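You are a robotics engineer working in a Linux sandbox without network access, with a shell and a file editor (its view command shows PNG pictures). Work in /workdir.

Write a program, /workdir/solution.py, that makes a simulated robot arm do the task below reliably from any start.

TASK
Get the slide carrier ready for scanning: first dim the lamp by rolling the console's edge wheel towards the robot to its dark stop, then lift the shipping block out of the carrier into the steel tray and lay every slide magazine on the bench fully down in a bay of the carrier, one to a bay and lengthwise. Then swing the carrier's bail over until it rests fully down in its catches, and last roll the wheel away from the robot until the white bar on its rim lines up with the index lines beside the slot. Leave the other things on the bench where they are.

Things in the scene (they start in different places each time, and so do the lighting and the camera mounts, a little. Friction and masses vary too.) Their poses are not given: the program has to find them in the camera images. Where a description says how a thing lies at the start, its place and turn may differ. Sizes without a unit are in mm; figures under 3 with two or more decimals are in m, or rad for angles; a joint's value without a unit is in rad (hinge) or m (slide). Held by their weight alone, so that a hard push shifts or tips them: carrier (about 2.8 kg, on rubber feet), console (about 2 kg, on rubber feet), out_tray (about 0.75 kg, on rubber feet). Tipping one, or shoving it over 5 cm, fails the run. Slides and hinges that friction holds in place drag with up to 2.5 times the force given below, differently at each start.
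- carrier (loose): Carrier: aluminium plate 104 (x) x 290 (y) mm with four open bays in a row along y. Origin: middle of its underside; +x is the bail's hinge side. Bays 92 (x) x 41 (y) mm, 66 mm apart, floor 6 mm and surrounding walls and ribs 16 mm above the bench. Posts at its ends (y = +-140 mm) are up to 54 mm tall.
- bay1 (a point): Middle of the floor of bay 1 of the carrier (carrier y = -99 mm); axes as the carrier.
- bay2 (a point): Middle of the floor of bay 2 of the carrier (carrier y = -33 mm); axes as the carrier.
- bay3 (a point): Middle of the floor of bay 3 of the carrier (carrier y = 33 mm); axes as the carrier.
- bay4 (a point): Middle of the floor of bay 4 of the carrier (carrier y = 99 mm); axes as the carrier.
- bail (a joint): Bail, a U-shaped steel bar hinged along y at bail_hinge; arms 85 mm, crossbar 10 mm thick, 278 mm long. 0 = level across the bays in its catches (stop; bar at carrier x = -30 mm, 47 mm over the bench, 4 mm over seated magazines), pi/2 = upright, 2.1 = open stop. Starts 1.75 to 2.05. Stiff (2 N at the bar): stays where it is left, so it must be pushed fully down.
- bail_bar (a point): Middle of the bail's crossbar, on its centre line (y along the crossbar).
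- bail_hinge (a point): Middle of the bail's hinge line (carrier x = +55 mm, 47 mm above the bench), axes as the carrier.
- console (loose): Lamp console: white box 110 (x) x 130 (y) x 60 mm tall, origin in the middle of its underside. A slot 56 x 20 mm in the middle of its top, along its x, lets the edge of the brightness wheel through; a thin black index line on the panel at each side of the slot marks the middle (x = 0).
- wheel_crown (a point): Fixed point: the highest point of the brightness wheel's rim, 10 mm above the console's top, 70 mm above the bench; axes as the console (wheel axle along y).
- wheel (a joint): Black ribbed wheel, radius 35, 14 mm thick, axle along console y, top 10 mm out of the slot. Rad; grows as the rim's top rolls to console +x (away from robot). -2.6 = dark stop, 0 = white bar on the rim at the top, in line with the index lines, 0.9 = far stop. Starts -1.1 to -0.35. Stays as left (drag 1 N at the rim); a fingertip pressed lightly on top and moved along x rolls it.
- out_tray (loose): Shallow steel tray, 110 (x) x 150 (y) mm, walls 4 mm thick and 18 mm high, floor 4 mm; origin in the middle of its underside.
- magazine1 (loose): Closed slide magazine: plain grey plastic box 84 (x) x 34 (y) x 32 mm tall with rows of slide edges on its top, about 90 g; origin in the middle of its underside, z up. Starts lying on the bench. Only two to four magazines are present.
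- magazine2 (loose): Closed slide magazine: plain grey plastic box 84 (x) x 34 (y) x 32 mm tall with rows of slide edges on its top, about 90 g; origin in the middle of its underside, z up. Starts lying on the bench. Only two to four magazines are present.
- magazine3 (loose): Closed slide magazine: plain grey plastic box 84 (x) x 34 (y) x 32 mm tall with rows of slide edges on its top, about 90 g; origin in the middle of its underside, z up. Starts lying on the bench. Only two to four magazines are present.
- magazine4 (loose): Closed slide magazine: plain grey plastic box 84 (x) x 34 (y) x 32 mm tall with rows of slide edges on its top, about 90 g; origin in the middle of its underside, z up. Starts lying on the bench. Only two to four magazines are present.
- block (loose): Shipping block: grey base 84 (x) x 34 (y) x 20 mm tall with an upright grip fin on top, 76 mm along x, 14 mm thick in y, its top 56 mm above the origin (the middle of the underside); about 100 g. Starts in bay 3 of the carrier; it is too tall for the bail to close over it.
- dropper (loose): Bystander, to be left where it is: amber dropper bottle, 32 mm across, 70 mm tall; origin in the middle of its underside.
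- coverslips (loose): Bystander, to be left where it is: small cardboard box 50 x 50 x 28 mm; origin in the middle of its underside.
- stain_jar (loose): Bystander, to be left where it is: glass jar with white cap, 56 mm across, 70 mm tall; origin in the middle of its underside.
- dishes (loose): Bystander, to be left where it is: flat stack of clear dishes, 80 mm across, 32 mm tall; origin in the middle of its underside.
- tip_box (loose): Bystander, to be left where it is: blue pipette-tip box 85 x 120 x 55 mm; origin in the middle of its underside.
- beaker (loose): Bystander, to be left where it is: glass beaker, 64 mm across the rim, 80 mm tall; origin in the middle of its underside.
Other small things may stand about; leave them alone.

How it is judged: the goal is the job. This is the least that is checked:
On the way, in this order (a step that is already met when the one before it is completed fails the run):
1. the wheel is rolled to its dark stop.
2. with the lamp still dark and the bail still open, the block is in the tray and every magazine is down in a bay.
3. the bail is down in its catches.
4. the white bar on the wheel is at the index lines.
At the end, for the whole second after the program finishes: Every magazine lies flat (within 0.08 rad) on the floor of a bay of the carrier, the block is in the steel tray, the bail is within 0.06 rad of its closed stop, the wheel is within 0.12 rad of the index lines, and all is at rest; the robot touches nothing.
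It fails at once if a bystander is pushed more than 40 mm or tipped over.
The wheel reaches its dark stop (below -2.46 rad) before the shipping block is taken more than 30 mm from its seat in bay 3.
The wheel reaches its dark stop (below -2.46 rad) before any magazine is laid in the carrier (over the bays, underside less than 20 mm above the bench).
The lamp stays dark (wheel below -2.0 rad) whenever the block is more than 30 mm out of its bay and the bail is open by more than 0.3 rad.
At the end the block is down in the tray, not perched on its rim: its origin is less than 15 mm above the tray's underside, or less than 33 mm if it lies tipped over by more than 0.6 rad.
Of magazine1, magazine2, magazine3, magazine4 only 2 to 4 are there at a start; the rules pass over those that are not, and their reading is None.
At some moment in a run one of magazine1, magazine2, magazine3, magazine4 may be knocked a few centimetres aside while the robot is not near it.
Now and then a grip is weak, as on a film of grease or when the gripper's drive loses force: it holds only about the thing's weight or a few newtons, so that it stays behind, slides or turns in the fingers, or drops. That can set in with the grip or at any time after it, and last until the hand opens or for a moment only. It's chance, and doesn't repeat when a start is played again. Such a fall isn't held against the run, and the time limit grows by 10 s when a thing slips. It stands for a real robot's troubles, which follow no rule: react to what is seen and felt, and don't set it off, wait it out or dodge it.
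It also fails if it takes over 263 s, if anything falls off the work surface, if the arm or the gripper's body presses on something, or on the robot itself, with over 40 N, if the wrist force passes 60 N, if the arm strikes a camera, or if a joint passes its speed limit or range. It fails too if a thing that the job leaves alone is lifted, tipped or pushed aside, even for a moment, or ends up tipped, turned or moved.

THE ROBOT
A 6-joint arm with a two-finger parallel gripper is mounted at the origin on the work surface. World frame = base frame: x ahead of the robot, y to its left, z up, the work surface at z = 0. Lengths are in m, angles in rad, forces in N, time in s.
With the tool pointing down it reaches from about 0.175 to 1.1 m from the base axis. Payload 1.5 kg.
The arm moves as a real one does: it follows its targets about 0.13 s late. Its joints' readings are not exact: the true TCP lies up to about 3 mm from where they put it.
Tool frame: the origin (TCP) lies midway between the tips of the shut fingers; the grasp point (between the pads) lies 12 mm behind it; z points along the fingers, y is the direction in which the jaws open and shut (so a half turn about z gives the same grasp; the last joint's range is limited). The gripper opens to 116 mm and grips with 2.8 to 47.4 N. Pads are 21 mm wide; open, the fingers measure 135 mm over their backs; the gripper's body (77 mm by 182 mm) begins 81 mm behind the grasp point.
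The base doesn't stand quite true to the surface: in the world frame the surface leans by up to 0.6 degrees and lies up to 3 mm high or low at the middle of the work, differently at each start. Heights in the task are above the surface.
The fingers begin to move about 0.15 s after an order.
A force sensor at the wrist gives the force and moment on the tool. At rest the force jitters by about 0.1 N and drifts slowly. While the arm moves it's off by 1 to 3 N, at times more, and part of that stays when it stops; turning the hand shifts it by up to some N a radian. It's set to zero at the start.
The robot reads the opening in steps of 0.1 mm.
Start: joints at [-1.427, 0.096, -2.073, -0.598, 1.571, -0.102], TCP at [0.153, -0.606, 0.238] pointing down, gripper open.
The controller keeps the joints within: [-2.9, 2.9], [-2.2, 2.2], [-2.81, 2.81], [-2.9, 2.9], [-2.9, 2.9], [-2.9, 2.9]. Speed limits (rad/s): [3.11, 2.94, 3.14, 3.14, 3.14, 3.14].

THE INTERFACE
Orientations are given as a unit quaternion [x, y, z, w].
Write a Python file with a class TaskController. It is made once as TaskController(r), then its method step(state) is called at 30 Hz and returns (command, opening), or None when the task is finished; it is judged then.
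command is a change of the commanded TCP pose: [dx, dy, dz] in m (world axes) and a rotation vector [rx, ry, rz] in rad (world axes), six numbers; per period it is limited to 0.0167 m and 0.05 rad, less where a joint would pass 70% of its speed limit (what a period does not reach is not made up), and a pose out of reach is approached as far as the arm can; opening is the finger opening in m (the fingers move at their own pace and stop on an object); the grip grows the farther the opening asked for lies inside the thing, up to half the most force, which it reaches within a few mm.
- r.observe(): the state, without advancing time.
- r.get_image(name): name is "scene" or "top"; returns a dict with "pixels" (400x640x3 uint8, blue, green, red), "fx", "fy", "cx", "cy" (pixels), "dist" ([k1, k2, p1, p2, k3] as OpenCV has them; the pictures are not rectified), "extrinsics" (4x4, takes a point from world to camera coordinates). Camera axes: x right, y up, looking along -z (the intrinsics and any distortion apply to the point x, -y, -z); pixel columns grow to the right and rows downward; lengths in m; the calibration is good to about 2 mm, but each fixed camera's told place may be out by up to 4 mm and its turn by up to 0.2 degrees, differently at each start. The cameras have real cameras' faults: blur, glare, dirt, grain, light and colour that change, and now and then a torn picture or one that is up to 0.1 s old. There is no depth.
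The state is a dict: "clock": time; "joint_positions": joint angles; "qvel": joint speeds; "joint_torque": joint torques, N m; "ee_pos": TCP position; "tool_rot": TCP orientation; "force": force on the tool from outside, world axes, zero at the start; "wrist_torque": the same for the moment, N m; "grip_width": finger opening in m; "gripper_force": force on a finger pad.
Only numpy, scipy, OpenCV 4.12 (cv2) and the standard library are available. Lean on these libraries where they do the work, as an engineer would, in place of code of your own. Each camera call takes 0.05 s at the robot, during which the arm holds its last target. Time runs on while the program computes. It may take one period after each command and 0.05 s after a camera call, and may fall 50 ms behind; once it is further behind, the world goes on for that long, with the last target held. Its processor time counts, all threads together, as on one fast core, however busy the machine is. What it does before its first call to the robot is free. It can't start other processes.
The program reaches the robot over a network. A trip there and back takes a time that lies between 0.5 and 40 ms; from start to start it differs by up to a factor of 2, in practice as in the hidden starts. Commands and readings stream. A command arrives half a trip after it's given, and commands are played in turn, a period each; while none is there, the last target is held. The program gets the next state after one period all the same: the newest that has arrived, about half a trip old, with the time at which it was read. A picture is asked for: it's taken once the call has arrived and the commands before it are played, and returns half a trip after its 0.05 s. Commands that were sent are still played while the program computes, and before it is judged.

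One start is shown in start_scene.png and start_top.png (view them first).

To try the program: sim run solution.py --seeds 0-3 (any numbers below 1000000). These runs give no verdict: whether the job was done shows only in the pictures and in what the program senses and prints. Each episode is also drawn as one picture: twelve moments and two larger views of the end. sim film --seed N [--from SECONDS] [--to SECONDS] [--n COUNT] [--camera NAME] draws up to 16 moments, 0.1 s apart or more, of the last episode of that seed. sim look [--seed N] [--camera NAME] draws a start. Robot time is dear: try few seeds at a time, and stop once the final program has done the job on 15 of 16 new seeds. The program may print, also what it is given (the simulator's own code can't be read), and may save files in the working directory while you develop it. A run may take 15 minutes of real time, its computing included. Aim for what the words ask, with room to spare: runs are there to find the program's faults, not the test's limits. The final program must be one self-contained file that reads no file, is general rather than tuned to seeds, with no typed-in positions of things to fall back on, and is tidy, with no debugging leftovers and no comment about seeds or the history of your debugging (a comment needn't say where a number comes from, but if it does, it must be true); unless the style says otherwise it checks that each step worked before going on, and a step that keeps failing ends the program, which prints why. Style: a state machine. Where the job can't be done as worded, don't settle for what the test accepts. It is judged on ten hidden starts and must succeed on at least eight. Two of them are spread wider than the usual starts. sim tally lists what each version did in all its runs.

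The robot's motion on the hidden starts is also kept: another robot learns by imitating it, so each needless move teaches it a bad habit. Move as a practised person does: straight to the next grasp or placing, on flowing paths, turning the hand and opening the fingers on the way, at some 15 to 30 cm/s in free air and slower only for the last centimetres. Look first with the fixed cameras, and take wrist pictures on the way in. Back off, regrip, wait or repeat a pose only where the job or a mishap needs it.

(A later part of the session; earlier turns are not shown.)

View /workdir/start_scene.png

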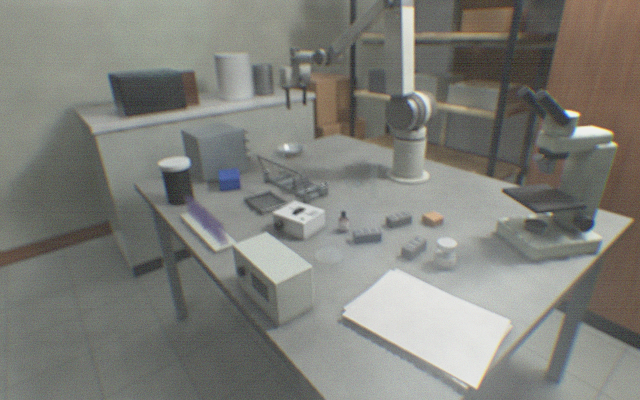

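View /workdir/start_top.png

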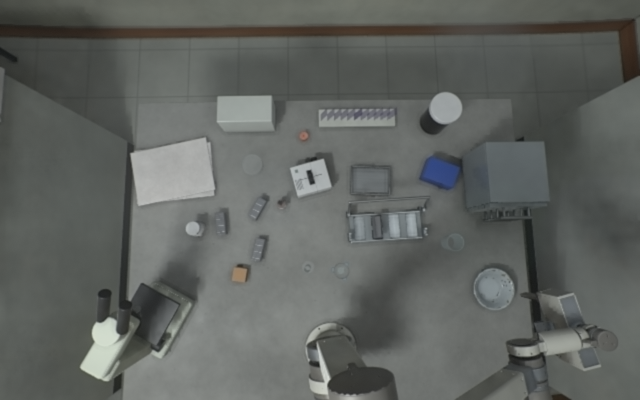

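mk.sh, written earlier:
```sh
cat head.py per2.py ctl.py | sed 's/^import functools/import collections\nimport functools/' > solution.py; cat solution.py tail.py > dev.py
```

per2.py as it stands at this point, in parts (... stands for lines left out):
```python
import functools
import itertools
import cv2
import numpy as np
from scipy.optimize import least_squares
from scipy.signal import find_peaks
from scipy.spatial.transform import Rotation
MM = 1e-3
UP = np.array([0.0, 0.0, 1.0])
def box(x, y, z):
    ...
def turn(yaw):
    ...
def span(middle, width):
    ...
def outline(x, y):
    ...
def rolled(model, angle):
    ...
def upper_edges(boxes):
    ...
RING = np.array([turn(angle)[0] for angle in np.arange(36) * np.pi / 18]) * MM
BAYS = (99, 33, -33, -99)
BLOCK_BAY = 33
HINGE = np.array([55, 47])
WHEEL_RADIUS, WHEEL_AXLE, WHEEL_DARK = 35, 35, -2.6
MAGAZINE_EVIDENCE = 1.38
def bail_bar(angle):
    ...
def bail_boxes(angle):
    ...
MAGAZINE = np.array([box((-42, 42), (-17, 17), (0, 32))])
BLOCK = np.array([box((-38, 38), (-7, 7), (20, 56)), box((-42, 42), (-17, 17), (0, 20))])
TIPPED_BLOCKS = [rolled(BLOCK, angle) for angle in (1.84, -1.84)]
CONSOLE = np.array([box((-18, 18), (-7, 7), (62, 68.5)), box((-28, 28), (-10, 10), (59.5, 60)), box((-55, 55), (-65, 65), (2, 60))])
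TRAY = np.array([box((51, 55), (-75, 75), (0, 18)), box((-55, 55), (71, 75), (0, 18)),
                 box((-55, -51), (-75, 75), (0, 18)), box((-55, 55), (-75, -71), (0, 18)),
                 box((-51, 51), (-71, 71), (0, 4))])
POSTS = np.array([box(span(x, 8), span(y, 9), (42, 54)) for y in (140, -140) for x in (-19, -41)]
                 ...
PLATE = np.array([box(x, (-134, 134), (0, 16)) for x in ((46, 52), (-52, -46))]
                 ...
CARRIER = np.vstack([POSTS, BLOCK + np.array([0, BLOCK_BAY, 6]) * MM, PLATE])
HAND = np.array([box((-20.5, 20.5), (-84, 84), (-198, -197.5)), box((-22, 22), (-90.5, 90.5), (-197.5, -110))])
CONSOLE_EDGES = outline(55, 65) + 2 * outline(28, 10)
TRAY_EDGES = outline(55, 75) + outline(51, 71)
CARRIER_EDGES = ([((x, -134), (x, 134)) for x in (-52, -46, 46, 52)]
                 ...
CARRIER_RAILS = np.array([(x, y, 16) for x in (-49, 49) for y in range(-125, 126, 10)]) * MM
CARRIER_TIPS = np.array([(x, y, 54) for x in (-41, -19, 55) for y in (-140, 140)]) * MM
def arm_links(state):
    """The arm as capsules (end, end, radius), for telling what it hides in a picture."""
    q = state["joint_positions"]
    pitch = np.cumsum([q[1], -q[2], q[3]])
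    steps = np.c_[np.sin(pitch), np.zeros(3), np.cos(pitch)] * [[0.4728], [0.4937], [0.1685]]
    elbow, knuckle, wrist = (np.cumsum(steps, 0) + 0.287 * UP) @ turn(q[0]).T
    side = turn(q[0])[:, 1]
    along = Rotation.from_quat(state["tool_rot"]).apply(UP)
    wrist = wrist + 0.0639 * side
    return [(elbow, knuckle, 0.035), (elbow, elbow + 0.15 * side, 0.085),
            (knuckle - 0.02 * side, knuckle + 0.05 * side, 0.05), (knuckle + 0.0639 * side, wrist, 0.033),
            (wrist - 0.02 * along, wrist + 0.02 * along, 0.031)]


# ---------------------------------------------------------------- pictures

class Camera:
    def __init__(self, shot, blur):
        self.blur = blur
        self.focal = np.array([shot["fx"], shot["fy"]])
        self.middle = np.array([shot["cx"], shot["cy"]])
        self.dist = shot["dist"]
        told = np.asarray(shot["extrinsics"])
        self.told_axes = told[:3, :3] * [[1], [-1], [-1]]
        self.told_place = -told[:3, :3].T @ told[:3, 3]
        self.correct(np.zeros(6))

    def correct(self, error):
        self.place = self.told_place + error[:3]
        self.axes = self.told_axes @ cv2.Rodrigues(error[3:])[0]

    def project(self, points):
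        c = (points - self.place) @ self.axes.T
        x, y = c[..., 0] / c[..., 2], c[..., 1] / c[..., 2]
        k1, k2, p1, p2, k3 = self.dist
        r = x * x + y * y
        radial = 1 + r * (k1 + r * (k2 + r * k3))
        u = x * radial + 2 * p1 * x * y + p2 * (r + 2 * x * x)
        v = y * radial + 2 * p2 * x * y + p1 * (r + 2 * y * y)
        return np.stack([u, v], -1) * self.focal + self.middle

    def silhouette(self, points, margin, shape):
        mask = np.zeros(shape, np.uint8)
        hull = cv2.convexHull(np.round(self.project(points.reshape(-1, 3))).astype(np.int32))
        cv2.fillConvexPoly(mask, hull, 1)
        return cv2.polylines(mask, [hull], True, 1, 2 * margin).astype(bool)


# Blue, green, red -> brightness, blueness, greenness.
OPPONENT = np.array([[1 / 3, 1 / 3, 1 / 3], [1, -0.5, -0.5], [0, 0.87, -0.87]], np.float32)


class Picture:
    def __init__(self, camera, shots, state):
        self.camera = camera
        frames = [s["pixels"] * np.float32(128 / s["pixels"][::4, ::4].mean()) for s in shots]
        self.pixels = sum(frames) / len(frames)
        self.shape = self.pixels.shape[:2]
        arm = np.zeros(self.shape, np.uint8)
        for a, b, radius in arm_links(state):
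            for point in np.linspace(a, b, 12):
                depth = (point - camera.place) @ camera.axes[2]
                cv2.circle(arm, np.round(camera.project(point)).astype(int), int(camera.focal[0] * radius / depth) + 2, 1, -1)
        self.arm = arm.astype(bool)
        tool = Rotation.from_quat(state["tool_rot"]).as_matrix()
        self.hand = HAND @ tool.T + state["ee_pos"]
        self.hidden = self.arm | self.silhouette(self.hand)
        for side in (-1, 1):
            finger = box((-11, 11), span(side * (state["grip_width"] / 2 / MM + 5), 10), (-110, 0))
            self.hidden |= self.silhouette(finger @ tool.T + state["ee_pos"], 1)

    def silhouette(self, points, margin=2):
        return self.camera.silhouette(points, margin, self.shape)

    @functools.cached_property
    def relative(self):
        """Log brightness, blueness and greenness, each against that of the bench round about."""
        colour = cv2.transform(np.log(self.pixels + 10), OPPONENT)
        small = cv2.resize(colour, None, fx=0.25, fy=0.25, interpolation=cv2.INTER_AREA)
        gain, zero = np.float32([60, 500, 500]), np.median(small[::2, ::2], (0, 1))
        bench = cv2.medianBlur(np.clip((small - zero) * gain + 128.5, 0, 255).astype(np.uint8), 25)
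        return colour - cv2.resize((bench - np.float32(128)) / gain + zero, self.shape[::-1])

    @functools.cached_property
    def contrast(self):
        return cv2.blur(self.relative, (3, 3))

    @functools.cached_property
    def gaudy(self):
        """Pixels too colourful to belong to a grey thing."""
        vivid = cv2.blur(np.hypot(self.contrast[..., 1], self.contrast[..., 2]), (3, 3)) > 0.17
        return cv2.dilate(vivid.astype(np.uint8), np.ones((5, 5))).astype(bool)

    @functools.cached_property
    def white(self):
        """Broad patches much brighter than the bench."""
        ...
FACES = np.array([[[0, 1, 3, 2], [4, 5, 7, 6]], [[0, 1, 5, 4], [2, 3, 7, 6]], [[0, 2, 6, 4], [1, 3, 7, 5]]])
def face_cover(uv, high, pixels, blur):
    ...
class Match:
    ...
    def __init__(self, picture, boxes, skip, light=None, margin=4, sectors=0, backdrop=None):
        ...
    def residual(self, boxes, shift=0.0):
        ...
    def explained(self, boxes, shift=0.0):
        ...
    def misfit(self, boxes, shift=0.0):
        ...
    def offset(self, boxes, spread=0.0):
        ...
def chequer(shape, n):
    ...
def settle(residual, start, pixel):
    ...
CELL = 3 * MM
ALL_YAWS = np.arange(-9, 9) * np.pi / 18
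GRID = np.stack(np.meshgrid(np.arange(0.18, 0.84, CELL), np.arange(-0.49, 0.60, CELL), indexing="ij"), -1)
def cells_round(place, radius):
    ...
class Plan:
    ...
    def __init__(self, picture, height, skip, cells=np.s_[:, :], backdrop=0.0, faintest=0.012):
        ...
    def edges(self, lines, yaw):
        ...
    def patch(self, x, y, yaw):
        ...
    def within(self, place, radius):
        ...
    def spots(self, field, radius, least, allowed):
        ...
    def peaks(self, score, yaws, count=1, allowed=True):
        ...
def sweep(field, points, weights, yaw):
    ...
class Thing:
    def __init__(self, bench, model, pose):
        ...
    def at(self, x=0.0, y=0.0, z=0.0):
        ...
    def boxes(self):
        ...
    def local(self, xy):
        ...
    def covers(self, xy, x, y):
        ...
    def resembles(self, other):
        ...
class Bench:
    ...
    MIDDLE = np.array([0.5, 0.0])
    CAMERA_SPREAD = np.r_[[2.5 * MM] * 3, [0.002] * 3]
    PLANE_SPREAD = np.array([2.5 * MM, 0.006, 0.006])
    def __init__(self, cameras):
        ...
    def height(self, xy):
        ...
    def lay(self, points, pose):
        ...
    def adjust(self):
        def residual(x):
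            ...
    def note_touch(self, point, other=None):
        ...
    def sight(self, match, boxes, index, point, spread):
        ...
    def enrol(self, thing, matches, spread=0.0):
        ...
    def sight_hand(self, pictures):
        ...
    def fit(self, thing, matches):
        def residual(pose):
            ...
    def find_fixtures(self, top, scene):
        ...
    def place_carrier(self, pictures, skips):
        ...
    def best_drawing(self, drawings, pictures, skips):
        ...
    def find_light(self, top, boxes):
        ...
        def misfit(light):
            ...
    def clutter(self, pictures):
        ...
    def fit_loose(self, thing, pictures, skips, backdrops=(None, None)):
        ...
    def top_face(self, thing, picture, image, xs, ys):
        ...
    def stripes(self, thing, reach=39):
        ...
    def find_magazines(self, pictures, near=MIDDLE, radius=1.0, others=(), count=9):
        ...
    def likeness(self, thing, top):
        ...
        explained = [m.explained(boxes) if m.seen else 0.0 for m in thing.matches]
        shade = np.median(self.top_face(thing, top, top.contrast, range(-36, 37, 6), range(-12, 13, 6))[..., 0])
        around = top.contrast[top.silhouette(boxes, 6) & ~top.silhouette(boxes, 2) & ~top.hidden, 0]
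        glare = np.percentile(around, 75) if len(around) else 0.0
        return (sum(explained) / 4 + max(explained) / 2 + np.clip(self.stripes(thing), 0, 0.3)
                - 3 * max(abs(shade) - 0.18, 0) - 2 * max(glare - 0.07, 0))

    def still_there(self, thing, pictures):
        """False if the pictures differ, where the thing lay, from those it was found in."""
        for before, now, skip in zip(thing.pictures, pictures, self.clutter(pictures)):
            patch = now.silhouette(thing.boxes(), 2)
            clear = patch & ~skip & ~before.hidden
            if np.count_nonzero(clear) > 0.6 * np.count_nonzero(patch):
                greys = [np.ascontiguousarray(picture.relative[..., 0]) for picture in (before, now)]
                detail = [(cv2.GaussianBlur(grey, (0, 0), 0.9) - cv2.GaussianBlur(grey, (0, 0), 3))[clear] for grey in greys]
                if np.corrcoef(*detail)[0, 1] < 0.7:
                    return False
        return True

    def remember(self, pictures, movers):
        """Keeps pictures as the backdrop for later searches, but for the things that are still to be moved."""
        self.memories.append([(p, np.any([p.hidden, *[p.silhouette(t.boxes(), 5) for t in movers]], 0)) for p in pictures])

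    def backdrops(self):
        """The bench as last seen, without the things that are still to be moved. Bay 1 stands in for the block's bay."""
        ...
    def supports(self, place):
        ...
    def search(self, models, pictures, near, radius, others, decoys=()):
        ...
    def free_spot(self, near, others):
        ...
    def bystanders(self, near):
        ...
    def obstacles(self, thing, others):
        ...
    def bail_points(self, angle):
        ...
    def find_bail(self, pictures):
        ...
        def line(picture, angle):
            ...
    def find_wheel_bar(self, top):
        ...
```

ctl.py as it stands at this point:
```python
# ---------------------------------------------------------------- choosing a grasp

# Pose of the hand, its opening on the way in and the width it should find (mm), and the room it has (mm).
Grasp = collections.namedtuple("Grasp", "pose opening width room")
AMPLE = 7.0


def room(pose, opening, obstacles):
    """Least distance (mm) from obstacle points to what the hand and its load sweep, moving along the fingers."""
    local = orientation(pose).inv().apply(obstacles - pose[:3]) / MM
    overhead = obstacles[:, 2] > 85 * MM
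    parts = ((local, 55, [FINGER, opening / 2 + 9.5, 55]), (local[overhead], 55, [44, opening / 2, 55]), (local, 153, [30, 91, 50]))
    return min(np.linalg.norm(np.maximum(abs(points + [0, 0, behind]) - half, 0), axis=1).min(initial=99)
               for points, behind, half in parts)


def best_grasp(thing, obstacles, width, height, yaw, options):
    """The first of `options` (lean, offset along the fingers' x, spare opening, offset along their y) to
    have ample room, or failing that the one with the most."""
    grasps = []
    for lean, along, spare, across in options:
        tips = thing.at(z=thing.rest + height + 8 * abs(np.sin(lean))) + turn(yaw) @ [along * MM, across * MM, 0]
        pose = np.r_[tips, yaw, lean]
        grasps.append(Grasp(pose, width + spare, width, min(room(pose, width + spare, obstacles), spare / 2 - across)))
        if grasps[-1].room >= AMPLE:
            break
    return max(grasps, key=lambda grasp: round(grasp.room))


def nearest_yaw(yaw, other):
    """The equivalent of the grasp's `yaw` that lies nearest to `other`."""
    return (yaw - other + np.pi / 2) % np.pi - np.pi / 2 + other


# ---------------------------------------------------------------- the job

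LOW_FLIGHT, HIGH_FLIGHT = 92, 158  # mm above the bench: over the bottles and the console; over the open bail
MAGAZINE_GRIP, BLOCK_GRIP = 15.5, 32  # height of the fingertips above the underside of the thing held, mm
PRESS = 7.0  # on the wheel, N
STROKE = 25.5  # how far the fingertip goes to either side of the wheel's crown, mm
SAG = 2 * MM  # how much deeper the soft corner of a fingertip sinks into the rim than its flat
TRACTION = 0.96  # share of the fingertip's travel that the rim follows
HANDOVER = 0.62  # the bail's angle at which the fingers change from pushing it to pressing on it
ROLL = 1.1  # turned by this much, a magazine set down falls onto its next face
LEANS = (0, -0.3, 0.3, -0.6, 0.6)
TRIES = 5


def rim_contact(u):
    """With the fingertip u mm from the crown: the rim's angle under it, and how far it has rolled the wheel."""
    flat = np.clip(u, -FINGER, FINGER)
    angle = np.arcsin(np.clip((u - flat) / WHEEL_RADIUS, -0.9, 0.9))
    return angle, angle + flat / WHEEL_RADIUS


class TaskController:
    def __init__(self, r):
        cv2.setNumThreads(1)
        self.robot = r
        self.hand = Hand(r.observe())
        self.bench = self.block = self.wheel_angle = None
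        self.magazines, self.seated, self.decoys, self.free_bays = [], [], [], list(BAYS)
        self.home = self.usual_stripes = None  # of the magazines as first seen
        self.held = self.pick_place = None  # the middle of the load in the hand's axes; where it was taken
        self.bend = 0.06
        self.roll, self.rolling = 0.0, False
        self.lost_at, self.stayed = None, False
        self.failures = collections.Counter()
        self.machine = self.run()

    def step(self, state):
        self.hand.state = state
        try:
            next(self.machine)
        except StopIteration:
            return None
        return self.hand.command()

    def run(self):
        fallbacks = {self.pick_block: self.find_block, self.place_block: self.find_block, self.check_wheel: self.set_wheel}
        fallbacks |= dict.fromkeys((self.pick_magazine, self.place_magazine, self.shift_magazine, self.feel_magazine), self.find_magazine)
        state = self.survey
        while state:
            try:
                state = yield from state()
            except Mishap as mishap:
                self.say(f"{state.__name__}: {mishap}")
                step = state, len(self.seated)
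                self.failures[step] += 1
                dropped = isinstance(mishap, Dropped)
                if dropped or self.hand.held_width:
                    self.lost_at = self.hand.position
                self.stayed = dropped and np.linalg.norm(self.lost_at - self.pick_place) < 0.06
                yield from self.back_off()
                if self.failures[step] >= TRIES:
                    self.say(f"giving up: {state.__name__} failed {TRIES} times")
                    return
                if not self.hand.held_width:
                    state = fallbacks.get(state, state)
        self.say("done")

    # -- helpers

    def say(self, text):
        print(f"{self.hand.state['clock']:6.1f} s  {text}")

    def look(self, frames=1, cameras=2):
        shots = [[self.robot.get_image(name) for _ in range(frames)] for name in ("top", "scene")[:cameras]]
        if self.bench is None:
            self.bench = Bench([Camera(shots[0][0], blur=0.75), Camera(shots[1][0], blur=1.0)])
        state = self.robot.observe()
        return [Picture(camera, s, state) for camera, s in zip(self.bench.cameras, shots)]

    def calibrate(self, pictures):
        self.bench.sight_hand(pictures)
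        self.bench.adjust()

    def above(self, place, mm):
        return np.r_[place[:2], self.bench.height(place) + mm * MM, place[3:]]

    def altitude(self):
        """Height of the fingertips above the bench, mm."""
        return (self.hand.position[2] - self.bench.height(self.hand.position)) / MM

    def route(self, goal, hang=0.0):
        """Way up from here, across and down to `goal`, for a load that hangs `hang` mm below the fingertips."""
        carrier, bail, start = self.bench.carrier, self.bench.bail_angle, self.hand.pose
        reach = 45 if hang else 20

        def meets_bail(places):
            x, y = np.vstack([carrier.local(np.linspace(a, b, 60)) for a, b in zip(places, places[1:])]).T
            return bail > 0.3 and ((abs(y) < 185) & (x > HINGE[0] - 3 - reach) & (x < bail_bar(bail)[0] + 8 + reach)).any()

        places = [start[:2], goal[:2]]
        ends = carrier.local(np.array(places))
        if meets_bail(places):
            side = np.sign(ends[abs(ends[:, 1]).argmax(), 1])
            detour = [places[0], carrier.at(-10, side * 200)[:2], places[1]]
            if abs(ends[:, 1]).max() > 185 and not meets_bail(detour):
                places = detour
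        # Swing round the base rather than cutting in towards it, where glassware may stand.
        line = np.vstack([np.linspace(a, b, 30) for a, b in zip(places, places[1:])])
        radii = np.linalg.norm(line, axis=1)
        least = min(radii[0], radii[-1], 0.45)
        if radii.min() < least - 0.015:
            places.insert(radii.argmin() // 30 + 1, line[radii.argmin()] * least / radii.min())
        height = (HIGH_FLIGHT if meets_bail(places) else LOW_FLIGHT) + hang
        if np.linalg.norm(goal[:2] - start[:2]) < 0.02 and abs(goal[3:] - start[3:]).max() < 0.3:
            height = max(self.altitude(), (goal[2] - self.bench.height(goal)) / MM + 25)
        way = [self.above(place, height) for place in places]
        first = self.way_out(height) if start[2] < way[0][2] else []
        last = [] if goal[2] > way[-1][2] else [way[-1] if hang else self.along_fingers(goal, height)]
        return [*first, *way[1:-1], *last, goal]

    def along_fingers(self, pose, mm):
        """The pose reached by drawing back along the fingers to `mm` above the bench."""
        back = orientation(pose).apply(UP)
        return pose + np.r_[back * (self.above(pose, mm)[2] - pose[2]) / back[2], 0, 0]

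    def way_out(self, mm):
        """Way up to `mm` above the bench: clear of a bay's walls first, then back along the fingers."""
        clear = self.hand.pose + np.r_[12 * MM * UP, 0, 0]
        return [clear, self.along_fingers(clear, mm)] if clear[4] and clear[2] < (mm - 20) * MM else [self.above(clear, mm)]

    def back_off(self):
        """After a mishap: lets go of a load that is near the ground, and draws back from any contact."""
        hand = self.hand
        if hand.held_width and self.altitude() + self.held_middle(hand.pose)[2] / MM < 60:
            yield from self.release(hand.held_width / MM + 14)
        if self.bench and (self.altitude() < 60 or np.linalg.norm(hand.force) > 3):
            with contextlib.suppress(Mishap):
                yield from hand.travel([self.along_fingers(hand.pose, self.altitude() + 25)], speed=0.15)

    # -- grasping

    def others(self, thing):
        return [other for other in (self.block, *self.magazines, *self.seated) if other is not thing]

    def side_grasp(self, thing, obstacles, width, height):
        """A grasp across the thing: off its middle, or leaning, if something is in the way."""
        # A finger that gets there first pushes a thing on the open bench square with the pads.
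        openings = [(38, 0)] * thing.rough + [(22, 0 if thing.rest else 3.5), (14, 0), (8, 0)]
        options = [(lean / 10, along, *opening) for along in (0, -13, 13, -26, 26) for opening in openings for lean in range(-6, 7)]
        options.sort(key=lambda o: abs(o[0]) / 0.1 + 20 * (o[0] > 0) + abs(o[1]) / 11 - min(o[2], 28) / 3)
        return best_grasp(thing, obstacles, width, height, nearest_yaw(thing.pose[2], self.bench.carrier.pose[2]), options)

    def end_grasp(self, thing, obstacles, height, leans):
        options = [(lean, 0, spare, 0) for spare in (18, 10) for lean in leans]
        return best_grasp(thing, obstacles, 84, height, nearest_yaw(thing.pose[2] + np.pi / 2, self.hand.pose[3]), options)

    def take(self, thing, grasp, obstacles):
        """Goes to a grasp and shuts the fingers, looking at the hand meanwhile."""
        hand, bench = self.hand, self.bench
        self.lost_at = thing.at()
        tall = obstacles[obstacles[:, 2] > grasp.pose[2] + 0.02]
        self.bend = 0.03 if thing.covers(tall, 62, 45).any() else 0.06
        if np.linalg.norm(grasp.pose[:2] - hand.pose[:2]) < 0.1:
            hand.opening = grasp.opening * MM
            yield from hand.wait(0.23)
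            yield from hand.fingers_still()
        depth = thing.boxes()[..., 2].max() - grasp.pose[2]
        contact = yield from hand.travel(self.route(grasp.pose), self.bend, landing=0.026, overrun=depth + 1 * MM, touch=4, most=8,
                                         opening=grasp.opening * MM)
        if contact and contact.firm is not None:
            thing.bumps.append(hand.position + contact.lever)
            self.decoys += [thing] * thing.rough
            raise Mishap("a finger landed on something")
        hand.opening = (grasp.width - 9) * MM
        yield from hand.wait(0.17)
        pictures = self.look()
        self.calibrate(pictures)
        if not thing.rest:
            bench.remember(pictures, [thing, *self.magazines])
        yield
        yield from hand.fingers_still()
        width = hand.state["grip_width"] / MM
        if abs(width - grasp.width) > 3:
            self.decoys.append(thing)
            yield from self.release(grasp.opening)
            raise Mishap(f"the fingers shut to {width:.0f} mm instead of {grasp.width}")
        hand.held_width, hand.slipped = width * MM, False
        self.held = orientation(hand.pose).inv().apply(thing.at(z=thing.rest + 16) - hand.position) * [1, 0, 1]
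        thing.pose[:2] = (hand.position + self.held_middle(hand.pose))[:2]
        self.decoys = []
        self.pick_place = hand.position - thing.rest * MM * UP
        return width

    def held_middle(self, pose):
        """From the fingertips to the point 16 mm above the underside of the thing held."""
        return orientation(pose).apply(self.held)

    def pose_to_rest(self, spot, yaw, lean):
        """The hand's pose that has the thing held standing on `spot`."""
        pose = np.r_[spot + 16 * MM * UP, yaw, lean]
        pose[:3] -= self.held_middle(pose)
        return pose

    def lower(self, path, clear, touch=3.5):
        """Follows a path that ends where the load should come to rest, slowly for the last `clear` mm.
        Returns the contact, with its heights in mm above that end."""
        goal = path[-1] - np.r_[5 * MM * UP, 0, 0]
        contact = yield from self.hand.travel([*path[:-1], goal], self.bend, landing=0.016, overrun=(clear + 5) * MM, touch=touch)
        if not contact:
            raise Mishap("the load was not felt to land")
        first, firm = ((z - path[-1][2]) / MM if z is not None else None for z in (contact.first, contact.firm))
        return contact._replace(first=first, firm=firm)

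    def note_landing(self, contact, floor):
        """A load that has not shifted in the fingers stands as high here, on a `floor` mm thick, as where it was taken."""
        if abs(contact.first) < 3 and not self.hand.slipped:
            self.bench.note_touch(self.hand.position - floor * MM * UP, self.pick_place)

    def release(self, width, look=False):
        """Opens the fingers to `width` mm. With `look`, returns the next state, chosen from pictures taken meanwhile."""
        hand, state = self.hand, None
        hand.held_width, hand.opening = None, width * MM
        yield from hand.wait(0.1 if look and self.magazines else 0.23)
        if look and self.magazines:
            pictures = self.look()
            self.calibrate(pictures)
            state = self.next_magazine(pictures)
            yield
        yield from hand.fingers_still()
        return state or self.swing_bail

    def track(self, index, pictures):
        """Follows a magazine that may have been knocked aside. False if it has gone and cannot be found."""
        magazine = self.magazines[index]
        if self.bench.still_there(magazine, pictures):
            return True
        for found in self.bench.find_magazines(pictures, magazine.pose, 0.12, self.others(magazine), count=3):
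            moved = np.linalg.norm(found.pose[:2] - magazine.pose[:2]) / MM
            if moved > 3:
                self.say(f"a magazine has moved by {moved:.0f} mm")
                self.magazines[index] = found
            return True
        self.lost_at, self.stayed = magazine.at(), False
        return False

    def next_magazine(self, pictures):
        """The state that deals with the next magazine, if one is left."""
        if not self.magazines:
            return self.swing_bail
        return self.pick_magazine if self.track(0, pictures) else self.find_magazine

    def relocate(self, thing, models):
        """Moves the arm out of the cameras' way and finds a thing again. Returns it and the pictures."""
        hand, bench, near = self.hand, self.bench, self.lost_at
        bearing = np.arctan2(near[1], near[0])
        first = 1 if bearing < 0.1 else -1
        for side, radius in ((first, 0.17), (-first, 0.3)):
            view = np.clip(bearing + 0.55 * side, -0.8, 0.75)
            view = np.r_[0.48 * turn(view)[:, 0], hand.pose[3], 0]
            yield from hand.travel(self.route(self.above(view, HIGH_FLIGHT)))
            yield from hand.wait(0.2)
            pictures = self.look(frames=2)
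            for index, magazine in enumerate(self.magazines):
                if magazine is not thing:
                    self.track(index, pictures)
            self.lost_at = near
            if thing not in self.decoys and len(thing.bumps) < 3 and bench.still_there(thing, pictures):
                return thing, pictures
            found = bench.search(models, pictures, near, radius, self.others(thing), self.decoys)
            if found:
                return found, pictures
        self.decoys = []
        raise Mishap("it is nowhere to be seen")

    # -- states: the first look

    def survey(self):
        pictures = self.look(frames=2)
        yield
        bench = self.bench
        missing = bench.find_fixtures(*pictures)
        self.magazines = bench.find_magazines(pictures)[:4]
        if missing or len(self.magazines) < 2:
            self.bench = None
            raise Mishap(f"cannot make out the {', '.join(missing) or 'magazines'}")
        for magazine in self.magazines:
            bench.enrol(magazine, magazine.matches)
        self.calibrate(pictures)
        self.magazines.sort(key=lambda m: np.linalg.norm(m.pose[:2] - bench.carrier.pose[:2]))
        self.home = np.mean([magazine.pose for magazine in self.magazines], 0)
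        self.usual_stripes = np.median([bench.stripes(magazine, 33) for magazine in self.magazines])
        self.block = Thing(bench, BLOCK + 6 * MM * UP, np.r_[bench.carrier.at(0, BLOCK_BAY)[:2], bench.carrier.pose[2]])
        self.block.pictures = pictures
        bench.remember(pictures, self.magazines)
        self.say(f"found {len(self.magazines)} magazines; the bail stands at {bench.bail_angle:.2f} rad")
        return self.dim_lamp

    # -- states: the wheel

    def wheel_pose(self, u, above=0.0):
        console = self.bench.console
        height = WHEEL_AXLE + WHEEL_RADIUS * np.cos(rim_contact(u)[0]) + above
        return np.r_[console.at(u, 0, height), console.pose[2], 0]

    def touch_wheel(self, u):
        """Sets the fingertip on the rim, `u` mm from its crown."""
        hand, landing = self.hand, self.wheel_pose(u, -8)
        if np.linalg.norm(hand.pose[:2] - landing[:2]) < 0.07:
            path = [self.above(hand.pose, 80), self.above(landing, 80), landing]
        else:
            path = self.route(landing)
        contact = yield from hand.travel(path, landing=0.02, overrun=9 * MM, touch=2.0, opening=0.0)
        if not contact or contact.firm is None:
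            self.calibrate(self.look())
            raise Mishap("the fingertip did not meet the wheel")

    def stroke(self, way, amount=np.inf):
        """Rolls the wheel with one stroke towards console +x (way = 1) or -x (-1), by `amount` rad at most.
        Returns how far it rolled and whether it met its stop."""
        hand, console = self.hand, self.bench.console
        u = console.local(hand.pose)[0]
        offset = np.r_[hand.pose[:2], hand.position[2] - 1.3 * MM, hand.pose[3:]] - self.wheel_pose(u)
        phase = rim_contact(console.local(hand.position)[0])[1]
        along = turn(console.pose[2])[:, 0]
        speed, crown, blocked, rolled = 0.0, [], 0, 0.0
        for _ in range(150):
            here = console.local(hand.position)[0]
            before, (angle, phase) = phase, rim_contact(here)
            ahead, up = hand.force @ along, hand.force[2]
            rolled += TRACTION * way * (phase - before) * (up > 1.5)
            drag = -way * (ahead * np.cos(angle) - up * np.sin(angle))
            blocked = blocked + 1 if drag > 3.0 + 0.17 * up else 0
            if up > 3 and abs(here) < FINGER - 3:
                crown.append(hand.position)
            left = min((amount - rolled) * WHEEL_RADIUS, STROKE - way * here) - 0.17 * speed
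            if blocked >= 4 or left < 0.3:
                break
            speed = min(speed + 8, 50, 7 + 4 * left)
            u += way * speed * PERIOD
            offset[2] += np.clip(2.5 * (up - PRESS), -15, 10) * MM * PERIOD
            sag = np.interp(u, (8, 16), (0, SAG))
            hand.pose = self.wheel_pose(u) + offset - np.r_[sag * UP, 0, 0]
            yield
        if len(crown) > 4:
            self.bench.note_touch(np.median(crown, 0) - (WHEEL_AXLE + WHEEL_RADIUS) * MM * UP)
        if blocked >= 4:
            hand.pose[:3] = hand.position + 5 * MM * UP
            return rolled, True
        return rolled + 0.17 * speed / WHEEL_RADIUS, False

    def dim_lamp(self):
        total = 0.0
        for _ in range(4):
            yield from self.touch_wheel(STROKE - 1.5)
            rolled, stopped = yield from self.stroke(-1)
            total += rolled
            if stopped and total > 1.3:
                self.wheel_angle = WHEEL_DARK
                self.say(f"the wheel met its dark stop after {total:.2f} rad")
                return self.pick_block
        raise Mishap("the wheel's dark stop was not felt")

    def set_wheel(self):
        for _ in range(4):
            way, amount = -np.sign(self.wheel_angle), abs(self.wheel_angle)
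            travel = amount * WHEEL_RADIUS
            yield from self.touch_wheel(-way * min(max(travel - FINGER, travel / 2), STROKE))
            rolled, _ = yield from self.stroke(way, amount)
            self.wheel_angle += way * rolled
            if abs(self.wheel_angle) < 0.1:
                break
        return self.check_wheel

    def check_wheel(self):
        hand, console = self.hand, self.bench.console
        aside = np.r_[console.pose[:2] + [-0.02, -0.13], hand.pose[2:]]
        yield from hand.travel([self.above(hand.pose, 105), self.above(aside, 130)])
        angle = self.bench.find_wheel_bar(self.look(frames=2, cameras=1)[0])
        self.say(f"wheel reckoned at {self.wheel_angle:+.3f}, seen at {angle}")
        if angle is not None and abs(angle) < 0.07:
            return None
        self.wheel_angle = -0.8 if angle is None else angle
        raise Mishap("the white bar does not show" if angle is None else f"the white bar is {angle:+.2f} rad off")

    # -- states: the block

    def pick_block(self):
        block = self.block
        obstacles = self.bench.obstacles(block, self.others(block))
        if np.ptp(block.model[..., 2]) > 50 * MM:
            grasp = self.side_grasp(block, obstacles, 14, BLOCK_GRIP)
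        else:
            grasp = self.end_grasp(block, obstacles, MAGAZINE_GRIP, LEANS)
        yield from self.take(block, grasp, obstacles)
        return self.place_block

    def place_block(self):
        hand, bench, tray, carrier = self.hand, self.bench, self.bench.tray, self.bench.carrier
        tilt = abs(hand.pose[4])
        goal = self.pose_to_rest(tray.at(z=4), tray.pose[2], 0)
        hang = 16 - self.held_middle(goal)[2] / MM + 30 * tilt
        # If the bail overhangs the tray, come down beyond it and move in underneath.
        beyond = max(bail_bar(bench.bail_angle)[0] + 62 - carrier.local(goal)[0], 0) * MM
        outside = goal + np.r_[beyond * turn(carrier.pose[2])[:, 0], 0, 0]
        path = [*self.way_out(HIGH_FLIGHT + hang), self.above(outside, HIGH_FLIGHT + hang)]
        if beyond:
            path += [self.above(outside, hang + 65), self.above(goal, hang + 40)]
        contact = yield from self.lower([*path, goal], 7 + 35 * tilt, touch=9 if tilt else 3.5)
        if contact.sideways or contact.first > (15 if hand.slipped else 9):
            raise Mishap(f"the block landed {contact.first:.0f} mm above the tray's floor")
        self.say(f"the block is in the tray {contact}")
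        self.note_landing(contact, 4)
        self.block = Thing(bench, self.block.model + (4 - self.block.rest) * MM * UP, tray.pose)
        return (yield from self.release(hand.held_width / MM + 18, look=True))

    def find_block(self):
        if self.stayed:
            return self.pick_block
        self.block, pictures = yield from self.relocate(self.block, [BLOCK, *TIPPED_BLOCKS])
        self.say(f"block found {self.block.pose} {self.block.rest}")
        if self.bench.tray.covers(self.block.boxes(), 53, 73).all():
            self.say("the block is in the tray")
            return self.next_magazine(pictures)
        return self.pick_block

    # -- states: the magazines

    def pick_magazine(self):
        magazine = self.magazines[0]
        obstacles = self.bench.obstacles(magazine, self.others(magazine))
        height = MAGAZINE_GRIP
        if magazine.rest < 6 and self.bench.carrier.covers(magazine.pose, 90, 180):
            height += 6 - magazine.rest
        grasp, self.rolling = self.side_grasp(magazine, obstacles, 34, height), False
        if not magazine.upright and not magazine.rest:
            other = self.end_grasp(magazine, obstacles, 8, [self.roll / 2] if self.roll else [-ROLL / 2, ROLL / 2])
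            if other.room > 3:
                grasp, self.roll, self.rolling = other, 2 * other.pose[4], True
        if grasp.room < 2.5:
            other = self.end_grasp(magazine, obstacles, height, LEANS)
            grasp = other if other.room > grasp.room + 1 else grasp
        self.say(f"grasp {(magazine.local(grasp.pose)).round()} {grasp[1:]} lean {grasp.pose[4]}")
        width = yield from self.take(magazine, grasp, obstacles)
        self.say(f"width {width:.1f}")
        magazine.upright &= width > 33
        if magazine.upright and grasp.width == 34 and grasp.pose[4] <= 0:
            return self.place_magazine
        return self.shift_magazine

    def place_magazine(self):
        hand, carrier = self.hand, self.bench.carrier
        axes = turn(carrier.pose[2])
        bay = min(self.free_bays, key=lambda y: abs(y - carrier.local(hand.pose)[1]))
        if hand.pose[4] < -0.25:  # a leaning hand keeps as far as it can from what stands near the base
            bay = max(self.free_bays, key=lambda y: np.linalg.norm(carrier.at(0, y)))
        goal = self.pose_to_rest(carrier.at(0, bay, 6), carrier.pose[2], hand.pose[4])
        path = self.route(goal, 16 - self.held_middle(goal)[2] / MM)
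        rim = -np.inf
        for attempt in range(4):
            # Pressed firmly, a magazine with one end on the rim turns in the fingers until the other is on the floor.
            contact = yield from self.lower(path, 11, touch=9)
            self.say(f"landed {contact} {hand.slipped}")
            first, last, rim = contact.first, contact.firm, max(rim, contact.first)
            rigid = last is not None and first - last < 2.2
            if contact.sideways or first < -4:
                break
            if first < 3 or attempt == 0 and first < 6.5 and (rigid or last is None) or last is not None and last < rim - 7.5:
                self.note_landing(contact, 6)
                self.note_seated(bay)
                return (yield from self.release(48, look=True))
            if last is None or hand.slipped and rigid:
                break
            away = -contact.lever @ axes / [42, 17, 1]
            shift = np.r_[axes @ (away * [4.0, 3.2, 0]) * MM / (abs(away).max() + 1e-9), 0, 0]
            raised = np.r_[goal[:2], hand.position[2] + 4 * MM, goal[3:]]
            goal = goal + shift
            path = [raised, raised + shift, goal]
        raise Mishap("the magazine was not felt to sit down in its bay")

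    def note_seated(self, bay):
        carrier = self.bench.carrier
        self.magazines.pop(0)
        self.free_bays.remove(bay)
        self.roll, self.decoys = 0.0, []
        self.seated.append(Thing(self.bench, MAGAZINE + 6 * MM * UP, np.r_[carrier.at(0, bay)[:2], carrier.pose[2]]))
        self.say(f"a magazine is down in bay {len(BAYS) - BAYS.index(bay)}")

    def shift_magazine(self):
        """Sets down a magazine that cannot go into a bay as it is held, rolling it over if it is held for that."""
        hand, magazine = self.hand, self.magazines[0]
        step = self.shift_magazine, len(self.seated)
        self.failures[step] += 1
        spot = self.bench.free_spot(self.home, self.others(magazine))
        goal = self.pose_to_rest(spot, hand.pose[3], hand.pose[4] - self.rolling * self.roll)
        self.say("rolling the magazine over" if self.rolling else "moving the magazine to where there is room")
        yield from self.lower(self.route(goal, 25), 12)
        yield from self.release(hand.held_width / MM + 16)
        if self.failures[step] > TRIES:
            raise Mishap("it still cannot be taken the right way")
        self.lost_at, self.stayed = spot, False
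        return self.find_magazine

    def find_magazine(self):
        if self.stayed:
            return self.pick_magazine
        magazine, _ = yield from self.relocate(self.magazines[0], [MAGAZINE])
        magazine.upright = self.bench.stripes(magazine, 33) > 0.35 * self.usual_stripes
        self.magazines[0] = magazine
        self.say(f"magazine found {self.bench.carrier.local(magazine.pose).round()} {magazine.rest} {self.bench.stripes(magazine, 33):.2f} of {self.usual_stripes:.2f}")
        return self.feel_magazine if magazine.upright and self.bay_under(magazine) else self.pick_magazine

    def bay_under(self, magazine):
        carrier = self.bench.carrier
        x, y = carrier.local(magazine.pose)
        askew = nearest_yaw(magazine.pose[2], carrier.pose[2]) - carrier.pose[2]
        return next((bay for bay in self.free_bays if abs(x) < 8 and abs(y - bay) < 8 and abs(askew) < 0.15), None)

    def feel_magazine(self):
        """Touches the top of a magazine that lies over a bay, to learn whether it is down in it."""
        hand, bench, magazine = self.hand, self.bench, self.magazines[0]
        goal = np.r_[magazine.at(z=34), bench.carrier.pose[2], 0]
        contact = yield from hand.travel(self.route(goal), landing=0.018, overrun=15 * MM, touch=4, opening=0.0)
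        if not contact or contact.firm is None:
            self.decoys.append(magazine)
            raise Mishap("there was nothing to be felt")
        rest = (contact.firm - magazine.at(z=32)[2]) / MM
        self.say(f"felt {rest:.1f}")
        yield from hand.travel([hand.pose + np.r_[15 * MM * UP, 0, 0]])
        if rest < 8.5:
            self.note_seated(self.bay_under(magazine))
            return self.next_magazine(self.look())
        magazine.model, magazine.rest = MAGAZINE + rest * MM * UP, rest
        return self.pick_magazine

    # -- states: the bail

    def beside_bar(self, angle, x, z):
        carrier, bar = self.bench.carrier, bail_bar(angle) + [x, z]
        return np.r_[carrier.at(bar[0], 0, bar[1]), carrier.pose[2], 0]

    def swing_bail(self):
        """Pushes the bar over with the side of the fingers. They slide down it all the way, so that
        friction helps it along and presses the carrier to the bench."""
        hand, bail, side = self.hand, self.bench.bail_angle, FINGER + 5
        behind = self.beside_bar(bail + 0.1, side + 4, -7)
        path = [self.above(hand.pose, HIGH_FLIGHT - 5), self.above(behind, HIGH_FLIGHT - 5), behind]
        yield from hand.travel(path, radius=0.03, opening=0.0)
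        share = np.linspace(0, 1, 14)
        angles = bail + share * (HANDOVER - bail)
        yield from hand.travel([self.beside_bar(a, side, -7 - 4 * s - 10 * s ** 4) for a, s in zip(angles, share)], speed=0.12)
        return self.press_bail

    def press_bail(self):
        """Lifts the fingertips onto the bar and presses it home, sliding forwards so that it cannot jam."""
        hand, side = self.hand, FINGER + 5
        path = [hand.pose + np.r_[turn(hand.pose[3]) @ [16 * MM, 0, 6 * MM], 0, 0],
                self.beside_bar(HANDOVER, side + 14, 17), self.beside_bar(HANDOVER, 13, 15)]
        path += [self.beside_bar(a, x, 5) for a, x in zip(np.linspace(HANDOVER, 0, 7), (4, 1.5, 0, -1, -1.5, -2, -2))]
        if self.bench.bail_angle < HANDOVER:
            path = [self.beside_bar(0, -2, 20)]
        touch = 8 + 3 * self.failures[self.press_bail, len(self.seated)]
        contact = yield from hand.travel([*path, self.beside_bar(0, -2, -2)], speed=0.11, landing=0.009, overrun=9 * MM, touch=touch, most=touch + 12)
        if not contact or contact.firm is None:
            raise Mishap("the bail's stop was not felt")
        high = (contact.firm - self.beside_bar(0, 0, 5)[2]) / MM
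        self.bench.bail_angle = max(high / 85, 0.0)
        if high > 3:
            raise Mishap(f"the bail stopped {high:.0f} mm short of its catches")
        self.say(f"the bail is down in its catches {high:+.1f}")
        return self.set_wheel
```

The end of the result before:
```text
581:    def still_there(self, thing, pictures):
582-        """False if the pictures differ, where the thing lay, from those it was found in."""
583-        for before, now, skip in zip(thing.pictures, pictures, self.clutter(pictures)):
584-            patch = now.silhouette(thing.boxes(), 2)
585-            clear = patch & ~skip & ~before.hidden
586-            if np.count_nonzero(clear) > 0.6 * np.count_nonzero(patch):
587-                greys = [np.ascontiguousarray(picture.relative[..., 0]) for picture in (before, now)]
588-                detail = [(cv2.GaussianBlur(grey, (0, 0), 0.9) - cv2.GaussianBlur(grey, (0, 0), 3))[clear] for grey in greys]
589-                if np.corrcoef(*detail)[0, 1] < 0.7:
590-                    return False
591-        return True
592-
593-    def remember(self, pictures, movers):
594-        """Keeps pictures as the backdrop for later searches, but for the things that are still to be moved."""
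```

```bash
cd /workdir && python3 - <<'E'
def between(a,b,new):
    global s
    i=s.index(a); j=s.index(b,i); s=s[:i]+new+s[j:]
def rep(a,b):
    global s
    assert a in s,a
    s=s.replace(a,b,1)
s=open('per2.py').read()
between('    def still_there(','    def remember(','''    def still_there(self, thing, pictures):
        """For each picture: whether a thing's place looks as it did when it was found, or None if it is hidden."""
        verdicts = []
        for before, now, skip in zip(thing.pictures, pictures, self.clutter(pictures)):
            patch = now.silhouette(thing.boxes(), 2)
            clear = patch & ~skip & ~before.hidden
            seen = np.count_nonzero(clear) > 0.6 * np.count_nonzero(patch)
            verdicts.append(np.corrcoef(before.detail[clear], now.detail[clear])[0, 1] > 0.7 if seen else None)
        return verdicts

''')
rep('''    @functools.cached_property
    def gaudy''','''    @functools.cached_property
    def detail(self):
        """Brightness without the grain and the soft shadows."""
        grey = np.ascontiguousarray(self.relative[..., 0])
        return cv2.GaussianBlur(grey, (0, 0), 0.9) - cv2.GaussianBlur(grey, (0, 0), 3)

    @functools.cached_property
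    def gaudy''')
open('per2.py','w').write(s)
s=open('ctl.py').read()
rep("if self.bench.still_there(magazine, pictures):","if False not in self.bench.still_there(magazine, pictures):")
rep("bench.still_there(thing, pictures):","bench.still_there(thing, pictures)[0]:")
open('ctl.py','w').write(s)
E
sh mk.sh
cp dev.py fa.py; echo "FAULTS=[('place_block','t>=0.0'),('place_magazine','t>=0.0'),('place_magazine','off(6,0)'),('place_magazine','cy<115 and z<70')]" >> fa.py
cp dev.py fb.py; echo "FAULTS=[('place_block','gone>15'),('place_magazine','gone>40'),('place_magazine','off(-2,6)'),('place_magazine','cy<170')]" >> fb.py
(sim run fa.py --seeds 111; sim run fb.py --seeds 105 ) | sed 's/np.float64//g'
```

```text
seed 111: ran (73.04 s, 1.82 s of it while the program computed)
  peaks (forces smoothed over 0.04 s; joint_speed as a share of its limit): {'wrist_N': 52.72, 'joint_speed': 0.35}
  printed:
       0.2 s  found 2 magazines; the bail stands at 1.91 rad
       9.5 s  the wheel met its dark stop after 1.92 rad
      13.1 s  FAULT t>=0.0
      13.7 s  place_block: it slipped out of the fingers
      15.3 s  a magazine has moved by 75 mm
      15.3 s  block found [ 0.51828408 -0.13964842  0.03069776] 6.0
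      19.6 s  place_block: it slipped out of the fingers
      21.2 s  block found [ 0.51829945 -0.14014892  0.03069776] 6.0
      28.2 s  the block is in the tray Contact(first=(-1.0360332901609357), lever=array([ 0.01200242, -0.01083955,  0.        ]), firm=(-1.0360332901609357), sideways=np.False_)
      28.6 s  grasp [0. 4.] (56, 34, 7.5) lean 0.0
      33.3 s  width 33.9
      33.3 s  FAULT t>=0.0
      34.0 s  place_magazine: it slipped out of the fingers
      35.6 s  magazine found [ 18. 456.] 0.0 0.63 of 0.60
      35.6 s  grasp [0. 4.] (56, 34, 7.5) lean 0.0
      39.2 s  width 33.9
      39.2 s  FAULT off(6,0)
      41.4 s  FAULT cy<115 and z<70
      42.0 s  place_magazine: it slipped out of the fingers
      44.0 s  magazine found [-0. 99.] 11.0 0.38 of 0.60
      47.4 s  felt 7.6
      47.7 s  a magazine is down in bay 4
      47.7 s  grasp [-0.  3.] (56, 34, 7.5) lean 0.0
      51.5 s  width 33.9
      55.5 s  landed Contact(first=(-0.5218854041844391), lever=array([ 0.00269045, -0.00419684,  0.        ]), firm=(-0.5218854041844391), sideways=np.False_) False
      55.5 s  a magazine is down in bay 3
      61.0 s  the bail is down in its catches +1.0
      68.2 s  wheel reckoned at -0.002, seen at 0.09635788039969473
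      68.2 s  check_wheel: the white bar is +0.10 rad off
      71.5 s  wheel reckoned at +0.006, seen at 0.05428128033315893
      71.5 s  done
    logs/r223161_5358.pkl
seed 111 drawn, picture: /workdir/pics/film_79_111.png
1 run
seed 105: ran (56.95 s, 4.77 s of it while the program computed)
  peaks (forces smoothed over 0.04 s; joint_speed as a share of its limit): {'wrist_N': 17.44, 'joint_speed': 0.49}
  printed:
       0.2 s  found 4 magazines; the bail stands at 1.97 rad
       9.3 s  the wheel met its dark stop after 1.76 rad
      14.4 s  FAULT gone>15
      15.1 s  place_block: it slipped out of the fingers
      16.7 s  block found [ 0.52687589 -0.15218162  0.63907713] 0.0
      20.0 s  pick_block: a finger landed on something
      22.3 s  block found [ 0.53998921 -0.16895125  0.51277732] 0.0
      26.2 s  pick_block: a finger landed on something
      28.5 s  a magazine has moved by 47 mm
      28.5 s  block found [ 0.52957586 -0.16261815 -1.08528794] 0.0
      34.3 s  pick_block: the fingers shut to 75 mm instead of 84
      36.7 s  block found [ 0.52711333 -0.15713685  0.64027951] 0.0
      42.0 s  place_block: it slipped out of the fingers
      45.0 s  place_block: it slipped out of the fingers
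      48.0 s  pick_block: the fingers shut to 17 mm instead of 14
      50.0 s  block found [ 0.5270355  -0.16017237 -1.21469823] 0.0
      55.2 s  pick_block: the fingers shut to 75 mm instead of 84
      55.6 s  giving up: pick_block failed 5 times
    logs/r223250_7911.pkl
seed 105 drawn, picture: /workdir/pics/film_80_105.png
1 run
```

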